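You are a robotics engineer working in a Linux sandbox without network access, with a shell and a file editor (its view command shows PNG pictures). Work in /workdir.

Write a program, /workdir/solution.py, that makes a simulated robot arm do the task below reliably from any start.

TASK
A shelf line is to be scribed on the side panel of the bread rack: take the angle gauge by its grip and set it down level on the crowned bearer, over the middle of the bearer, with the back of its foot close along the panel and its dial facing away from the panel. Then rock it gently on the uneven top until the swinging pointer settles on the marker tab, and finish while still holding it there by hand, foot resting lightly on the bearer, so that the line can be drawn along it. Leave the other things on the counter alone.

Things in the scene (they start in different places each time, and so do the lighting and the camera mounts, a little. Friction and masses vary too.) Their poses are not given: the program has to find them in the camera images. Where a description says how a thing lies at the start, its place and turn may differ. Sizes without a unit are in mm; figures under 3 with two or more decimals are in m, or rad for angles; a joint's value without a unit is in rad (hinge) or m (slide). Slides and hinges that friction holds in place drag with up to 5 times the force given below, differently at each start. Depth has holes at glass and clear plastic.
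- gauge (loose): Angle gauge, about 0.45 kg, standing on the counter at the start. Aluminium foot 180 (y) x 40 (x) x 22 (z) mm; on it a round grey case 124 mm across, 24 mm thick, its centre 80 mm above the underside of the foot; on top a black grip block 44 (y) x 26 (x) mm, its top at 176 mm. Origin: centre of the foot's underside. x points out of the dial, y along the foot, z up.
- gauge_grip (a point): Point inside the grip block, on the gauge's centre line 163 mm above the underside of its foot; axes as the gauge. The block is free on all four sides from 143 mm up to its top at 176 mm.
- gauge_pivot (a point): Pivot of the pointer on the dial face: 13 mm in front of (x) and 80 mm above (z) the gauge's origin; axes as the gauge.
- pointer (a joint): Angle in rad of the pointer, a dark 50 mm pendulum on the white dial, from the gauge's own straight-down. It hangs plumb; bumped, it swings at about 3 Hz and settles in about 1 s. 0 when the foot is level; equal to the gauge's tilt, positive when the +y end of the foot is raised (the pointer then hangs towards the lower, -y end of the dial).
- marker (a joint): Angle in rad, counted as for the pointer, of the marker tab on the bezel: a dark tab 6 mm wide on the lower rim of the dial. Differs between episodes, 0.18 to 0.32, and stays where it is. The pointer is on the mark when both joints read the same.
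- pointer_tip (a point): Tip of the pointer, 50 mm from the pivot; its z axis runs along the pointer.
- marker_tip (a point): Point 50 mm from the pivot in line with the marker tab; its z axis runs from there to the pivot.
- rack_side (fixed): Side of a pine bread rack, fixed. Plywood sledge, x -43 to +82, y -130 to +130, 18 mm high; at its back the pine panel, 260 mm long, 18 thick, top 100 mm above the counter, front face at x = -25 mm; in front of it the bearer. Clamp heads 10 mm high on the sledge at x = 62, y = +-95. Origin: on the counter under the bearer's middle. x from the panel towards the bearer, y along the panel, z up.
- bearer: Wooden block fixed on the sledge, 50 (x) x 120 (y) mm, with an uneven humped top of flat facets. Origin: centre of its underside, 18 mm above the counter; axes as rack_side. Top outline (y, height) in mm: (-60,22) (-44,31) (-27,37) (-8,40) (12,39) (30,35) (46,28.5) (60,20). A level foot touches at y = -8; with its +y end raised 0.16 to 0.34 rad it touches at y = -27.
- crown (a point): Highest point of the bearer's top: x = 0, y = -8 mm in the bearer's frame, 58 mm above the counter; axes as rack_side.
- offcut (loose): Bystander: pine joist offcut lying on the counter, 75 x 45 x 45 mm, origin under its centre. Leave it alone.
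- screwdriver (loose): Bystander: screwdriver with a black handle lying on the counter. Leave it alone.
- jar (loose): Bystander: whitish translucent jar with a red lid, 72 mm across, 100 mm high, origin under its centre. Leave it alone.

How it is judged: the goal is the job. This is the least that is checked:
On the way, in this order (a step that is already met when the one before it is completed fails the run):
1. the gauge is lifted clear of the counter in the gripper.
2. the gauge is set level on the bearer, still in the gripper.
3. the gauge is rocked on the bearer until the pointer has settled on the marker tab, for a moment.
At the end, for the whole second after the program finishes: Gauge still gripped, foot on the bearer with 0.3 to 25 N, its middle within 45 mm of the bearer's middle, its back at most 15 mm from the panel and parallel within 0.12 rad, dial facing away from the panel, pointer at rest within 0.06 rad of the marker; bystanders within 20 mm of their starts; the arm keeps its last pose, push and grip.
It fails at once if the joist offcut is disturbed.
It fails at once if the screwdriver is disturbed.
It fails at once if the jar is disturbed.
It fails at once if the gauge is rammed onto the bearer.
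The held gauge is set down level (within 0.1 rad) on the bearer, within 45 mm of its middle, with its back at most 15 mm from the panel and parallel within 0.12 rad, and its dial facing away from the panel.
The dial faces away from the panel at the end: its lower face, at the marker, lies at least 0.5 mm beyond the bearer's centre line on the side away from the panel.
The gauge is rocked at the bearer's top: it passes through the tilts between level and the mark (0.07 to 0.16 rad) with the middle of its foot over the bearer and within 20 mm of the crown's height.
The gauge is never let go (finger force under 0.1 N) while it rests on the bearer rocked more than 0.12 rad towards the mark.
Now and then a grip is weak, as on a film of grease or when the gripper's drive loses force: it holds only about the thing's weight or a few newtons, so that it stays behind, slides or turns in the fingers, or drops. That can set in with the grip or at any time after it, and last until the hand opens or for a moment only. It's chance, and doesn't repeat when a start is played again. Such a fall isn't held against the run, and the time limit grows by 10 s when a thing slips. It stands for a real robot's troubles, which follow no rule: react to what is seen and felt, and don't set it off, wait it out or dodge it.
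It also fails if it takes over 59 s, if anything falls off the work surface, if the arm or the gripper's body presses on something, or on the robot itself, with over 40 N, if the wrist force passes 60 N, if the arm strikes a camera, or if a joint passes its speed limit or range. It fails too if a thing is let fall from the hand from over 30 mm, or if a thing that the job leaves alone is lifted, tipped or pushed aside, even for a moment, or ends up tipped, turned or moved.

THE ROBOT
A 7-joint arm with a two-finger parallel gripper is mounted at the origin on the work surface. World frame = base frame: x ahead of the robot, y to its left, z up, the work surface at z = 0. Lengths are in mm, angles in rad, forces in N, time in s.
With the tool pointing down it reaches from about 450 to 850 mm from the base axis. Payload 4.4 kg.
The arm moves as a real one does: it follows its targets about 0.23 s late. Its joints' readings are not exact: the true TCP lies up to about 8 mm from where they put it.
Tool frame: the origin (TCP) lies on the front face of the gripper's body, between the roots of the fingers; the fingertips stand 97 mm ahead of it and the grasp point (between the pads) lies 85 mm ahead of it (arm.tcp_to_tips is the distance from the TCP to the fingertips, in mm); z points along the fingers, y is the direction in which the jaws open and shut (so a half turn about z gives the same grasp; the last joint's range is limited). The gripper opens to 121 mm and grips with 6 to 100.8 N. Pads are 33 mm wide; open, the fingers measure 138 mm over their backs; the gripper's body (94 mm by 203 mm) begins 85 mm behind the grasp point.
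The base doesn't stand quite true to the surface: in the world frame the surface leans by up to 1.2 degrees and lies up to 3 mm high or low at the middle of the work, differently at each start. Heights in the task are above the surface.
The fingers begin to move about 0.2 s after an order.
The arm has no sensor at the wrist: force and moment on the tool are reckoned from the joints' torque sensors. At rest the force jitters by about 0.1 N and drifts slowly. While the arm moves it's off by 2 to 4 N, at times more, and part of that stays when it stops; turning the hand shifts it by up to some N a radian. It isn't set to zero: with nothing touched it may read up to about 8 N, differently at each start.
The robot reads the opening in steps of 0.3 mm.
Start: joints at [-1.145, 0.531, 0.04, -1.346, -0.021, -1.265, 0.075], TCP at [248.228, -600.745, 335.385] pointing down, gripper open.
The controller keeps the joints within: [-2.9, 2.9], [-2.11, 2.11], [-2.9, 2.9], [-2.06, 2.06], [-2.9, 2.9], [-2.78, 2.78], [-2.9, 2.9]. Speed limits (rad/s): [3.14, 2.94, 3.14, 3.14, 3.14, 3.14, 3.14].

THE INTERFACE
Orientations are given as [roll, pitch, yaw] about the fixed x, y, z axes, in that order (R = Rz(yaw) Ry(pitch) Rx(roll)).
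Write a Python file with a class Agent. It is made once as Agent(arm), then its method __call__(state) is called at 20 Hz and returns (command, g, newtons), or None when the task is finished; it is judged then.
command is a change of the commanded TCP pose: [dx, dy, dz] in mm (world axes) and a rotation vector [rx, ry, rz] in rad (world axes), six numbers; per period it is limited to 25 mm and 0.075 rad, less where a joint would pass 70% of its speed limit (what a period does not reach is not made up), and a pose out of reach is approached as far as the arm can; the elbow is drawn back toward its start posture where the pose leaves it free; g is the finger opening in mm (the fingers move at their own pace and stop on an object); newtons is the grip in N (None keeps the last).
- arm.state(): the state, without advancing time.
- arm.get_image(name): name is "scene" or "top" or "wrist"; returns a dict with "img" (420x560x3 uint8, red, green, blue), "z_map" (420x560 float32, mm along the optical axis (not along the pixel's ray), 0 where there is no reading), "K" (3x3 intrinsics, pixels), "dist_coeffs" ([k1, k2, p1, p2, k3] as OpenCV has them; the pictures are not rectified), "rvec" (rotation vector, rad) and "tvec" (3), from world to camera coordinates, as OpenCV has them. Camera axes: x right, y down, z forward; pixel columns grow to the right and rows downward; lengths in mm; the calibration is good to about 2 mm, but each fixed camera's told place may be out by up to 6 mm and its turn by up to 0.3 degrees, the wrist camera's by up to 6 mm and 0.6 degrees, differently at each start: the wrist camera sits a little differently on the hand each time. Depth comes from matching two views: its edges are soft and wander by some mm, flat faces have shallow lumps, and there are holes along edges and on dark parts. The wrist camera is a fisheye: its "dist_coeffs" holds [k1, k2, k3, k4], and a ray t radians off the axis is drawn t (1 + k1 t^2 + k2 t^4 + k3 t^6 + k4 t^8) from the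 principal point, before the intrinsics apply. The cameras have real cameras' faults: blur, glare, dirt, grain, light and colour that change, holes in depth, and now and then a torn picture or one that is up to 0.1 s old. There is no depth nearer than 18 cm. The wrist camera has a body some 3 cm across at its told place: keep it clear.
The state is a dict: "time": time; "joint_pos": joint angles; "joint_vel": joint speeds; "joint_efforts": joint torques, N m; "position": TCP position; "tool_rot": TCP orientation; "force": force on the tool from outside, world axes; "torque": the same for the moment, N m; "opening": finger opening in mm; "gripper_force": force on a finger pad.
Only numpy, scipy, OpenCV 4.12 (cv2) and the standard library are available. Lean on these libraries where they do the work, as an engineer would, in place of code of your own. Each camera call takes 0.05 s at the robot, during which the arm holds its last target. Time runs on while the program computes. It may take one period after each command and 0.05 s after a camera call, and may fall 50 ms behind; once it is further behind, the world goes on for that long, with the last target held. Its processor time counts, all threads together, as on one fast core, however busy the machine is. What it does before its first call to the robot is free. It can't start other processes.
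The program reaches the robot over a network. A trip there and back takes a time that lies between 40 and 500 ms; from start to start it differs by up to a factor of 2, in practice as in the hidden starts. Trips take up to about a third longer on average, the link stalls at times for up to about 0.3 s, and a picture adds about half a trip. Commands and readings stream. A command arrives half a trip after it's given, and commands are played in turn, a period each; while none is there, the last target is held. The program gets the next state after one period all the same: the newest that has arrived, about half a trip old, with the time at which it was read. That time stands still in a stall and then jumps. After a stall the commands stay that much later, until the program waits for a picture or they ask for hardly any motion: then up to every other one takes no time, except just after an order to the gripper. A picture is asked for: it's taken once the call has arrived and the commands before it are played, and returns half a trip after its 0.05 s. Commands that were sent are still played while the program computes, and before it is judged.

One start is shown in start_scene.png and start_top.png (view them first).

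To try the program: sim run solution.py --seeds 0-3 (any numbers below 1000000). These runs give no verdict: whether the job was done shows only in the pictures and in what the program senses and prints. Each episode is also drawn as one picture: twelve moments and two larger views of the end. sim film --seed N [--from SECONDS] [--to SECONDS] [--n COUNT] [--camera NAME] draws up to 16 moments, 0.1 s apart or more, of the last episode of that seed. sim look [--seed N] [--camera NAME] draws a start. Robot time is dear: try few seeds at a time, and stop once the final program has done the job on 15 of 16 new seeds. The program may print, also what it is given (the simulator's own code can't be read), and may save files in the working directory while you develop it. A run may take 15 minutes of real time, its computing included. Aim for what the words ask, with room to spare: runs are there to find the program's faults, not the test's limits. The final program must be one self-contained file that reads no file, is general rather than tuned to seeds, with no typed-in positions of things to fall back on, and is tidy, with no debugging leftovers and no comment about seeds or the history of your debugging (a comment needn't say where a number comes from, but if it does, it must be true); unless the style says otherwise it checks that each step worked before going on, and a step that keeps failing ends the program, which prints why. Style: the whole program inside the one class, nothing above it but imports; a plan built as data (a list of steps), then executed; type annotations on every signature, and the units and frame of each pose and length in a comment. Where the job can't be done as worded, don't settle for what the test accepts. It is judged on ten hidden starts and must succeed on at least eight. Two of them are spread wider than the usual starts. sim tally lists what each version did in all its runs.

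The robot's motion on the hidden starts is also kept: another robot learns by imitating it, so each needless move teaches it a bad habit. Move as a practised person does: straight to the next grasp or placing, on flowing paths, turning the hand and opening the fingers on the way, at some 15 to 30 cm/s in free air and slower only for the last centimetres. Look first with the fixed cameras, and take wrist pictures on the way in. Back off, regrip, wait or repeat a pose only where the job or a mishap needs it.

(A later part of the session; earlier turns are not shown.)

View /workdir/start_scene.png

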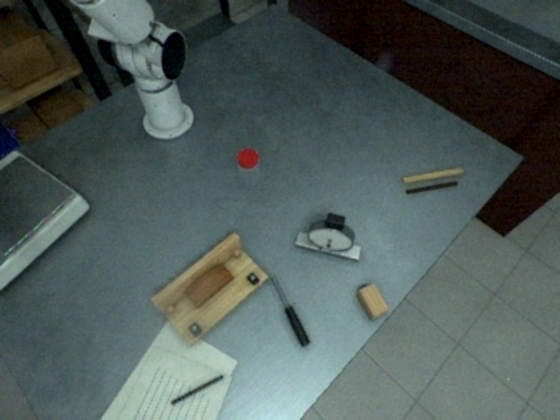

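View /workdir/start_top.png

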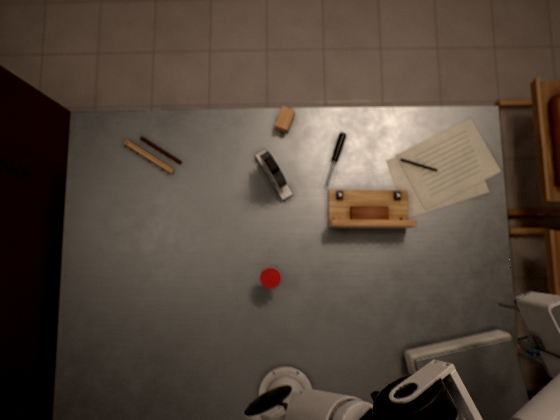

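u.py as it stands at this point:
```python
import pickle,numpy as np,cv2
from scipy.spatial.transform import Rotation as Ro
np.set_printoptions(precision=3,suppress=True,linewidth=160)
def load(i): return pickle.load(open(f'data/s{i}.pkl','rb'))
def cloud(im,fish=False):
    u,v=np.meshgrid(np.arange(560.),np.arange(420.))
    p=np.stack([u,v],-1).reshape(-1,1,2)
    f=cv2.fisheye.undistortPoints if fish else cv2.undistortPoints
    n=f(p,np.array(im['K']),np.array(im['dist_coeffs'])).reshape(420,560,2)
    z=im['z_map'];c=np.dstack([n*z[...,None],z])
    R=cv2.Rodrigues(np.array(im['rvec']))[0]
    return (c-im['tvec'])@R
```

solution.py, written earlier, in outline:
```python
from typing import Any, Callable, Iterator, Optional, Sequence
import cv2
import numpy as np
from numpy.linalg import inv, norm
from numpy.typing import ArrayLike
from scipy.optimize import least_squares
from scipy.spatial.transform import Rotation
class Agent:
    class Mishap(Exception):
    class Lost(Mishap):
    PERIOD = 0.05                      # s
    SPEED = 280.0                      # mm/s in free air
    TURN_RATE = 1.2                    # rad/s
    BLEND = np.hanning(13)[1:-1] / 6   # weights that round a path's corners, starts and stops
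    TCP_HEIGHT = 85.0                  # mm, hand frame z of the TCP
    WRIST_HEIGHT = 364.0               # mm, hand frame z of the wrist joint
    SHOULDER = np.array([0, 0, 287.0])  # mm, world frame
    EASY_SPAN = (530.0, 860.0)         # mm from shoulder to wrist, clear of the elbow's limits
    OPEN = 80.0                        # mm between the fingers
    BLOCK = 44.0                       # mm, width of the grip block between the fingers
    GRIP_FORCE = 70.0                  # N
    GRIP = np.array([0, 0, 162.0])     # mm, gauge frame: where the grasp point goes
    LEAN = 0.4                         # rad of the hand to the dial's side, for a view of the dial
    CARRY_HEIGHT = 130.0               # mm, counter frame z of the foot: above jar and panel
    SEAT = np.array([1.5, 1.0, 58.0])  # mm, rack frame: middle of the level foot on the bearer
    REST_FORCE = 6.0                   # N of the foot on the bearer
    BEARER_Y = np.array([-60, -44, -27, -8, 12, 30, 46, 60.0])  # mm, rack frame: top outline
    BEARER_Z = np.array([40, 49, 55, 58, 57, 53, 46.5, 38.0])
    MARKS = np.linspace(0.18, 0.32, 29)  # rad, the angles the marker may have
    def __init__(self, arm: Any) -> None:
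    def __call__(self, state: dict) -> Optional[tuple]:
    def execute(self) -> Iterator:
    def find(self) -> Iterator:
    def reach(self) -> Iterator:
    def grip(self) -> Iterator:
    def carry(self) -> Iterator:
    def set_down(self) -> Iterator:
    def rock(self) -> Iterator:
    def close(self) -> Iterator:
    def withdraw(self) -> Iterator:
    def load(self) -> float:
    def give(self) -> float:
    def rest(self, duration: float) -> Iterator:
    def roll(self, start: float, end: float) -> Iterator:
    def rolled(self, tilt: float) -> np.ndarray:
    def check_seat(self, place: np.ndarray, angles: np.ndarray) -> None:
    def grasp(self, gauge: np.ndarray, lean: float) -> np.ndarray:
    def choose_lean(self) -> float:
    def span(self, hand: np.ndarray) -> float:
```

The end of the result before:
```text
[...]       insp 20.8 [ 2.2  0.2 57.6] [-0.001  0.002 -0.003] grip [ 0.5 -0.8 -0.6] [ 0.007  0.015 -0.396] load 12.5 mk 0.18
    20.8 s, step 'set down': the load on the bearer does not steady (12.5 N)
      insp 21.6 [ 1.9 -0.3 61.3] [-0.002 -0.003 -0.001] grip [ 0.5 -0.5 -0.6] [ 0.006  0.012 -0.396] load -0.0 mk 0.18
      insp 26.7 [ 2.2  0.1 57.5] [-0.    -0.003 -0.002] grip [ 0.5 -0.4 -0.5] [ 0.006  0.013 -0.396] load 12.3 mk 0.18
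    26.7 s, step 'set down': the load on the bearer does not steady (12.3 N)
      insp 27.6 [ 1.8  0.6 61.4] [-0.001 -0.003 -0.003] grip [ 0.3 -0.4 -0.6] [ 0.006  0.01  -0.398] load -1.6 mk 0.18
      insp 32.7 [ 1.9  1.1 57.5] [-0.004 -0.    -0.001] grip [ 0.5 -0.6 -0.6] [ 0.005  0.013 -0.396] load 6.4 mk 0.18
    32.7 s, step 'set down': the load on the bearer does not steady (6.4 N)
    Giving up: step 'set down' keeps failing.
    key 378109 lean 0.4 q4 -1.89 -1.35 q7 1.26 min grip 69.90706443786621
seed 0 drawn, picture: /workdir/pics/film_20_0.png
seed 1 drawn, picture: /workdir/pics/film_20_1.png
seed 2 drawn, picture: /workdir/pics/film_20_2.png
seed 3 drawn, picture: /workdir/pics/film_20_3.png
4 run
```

```bash
cd /workdir; cat > pl.py <<'E'
from u import *;import sys
from solution import Agent
a=Agent(None);out=[]
for arg in sys.argv[1:]:
    k,t0,t1=map(float,arg.split(','));d=pickle.load(open(f'data/run{int(k)}.pkl','rb'));a.counter=d['counter']
    L=[l for l in d['log'] if t0<=l[0]['time']<=t1];t=np.array([l[0]['time'] for l in L]);sz=[]
    for l in L: a.state=l[0];a.stance=l[1];sz.append(a.sensed()[2])
    sz=np.array(sz);z0=np.median(sz);cz=np.array([l[1][2] for l in L]);F=np.array([l[0]['force'] for l in L]);F-=F[0]
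    im=np.full((400,1700,3),255,'uint8');X=lambda t:(t-t0)/(t1-t0)*1700
    for y in range(0,400,50): cv2.line(im,(0,y),(1700,y),(220,)*3 if y!=250 else (0,0,0))
    for x in range(int(t0),int(t1)+1): cv2.line(im,(int(X(x)),0),(int(X(x)),400),(220,)*3);cv2.putText(im,str(x),(int(X(x)),395),0,.5,0)
    for y,c in ((F[:,0]*10,(200,200,0)),(F[:,1]*10,(200,150,200)),(F[:,2]*10,(0,0,255)),((cz-z0)*50,(255,0,0)),((sz-z0)*50,(0,150,0))):
        cv2.polylines(im,[np.c_[X(t),250-y].astype('int32')],False,c,1,16)
    out.append(im)
cv2.imwrite('m.png',np.vstack(out))
E
python3 pl.py 0,13,30 1,16,33 2,11.6,28 3,9.5,26; python3 -c "
from u import *
for l in pickle.load(open('data/run1.pkl','rb'))['log']:
  s=l[0]
  if 4<s['time']<6: print(round(s['time'],2),l[1][2].round(1),s['position'][2].round(1),l[2],round(s['opening'],1),round(s['gripper_force'],1),s['force'])"
```

View /workdir/m.png

```text
4.04 162.3 255.2 80.0 80.2 0.0 [-0.751 -4.855 -3.441]
4.09 162.1 251.2 80.0 80.2 0.0 [-0.261 -4.957 -4.336]
4.13 162.0 248.2 80.0 80.2 0.0 [-0.246 -6.125 -3.175]
4.19 162.0 244.9 80.0 80.2 0.0 [-0.404 -6.078 -3.121]
4.23 162.0 243.1 80.0 80.2 0.0 [-0.57  -5.811 -3.661]
4.28 162.0 241.5 80.0 80.2 0.0 [-1.31  -4.97  -2.803]
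4.33 162.0 240.4 0.0 80.2 0.0 [-1.569 -5.105 -2.842]
4.39 162.0 239.7 0.0 80.2 0.0 [-1.907 -5.067 -3.463]
4.55 162.0 238.9 0.0 80.2 0.0 [-1.527 -5.602 -3.465]
4.6 162.0 238.8 0.0 79.5 0.0 [-1.564 -5.705 -3.293]
4.66 162.0 238.7 0.0 73.5 0.0 [-1.679 -5.81  -3.162]
4.71 162.0 238.6 0.0 66.1 0.0 [-1.585 -5.661 -3.302]
4.76 162.0 238.6 0.0 58.1 0.0 [-1.578 -5.578 -3.029]
4.81 162.0 238.5 0.0 50.1 1.7 [-7.778 -5.311  1.067]
4.86 162.1 238.5 0.0 43.8 70.0 [ 1.098 -6.038 -1.597]
4.91 162.6 238.4 0.0 43.8 70.0 [-0.503 -5.672 -0.859]
4.95 163.9 238.4 0.0 43.8 70.0 [-0.328 -5.712 -0.721]
5.01 166.3 238.4 0.0 43.8 70.0 [-0.339 -5.658 -0.717]
5.06 170.2 238.4 0.0 43.8 30.0 [-0.532 -5.779 -1.642]
5.1 175.6 238.4 0.0 44.1 17.8 [-0.721 -6.114 -2.67 ]
5.15 182.4 238.4 0.0 44.1 16.2 [-1.115 -6.324 -1.944]
5.2 190.5 238.6 0.0 44.1 16.0 [-0.169 -5.82  -4.522]
5.26 199.2 240.1 0.0 44.1 16.0 [-0.24  -4.704 -6.194]
5.3 208.4 242.3 0.0 44.1 16.0 [-0.952 -4.91  -6.817]
5.36 217.7 247.0 0.0 44.1 16.0 [-1.188 -5.376 -7.718]
5.41 227.0 252.6 0.0 43.8 16.0 [-1.647 -5.442 -7.029]
5.45 236.3 258.1 0.0 43.8 16.0 [-2.019 -5.637 -7.382]
5.51 245.6 267.1 0.0 39.4 0.0 [-5.195 -4.713 -4.779]
5.56 254.8 275.5 80.0 22.7 0.0 [-1.06  -5.046 -5.704]
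5.6 263.5 282.9 80.0 10.4 0.0 [-2.724 -4.064 -5.985]
5.66 271.6 293.3 80.0 3.0 0.0 [-0.917 -4.489 -5.449]
5.71 278.4 302.3 80.0 1.0 0.0 [-0.523 -5.72  -6.173]
5.75 283.8 309.9 80.0 0.3 0.0 [-0.148 -5.676 -5.191]
5.8 287.7 319.0 80.0 0.3 0.0 [-0.566 -5.796 -6.123]
5.86 290.1 329.3 80.0 5.0 0.0 [-1.187 -5.791 -5.345]
5.91 291.4 337.6 80.0 12.0 0.0 [-0.659 -3.947 -4.866]
5.95 291.9 344.0 80.0 18.4 0.0 [-1.546 -4.737 -5.177]
```

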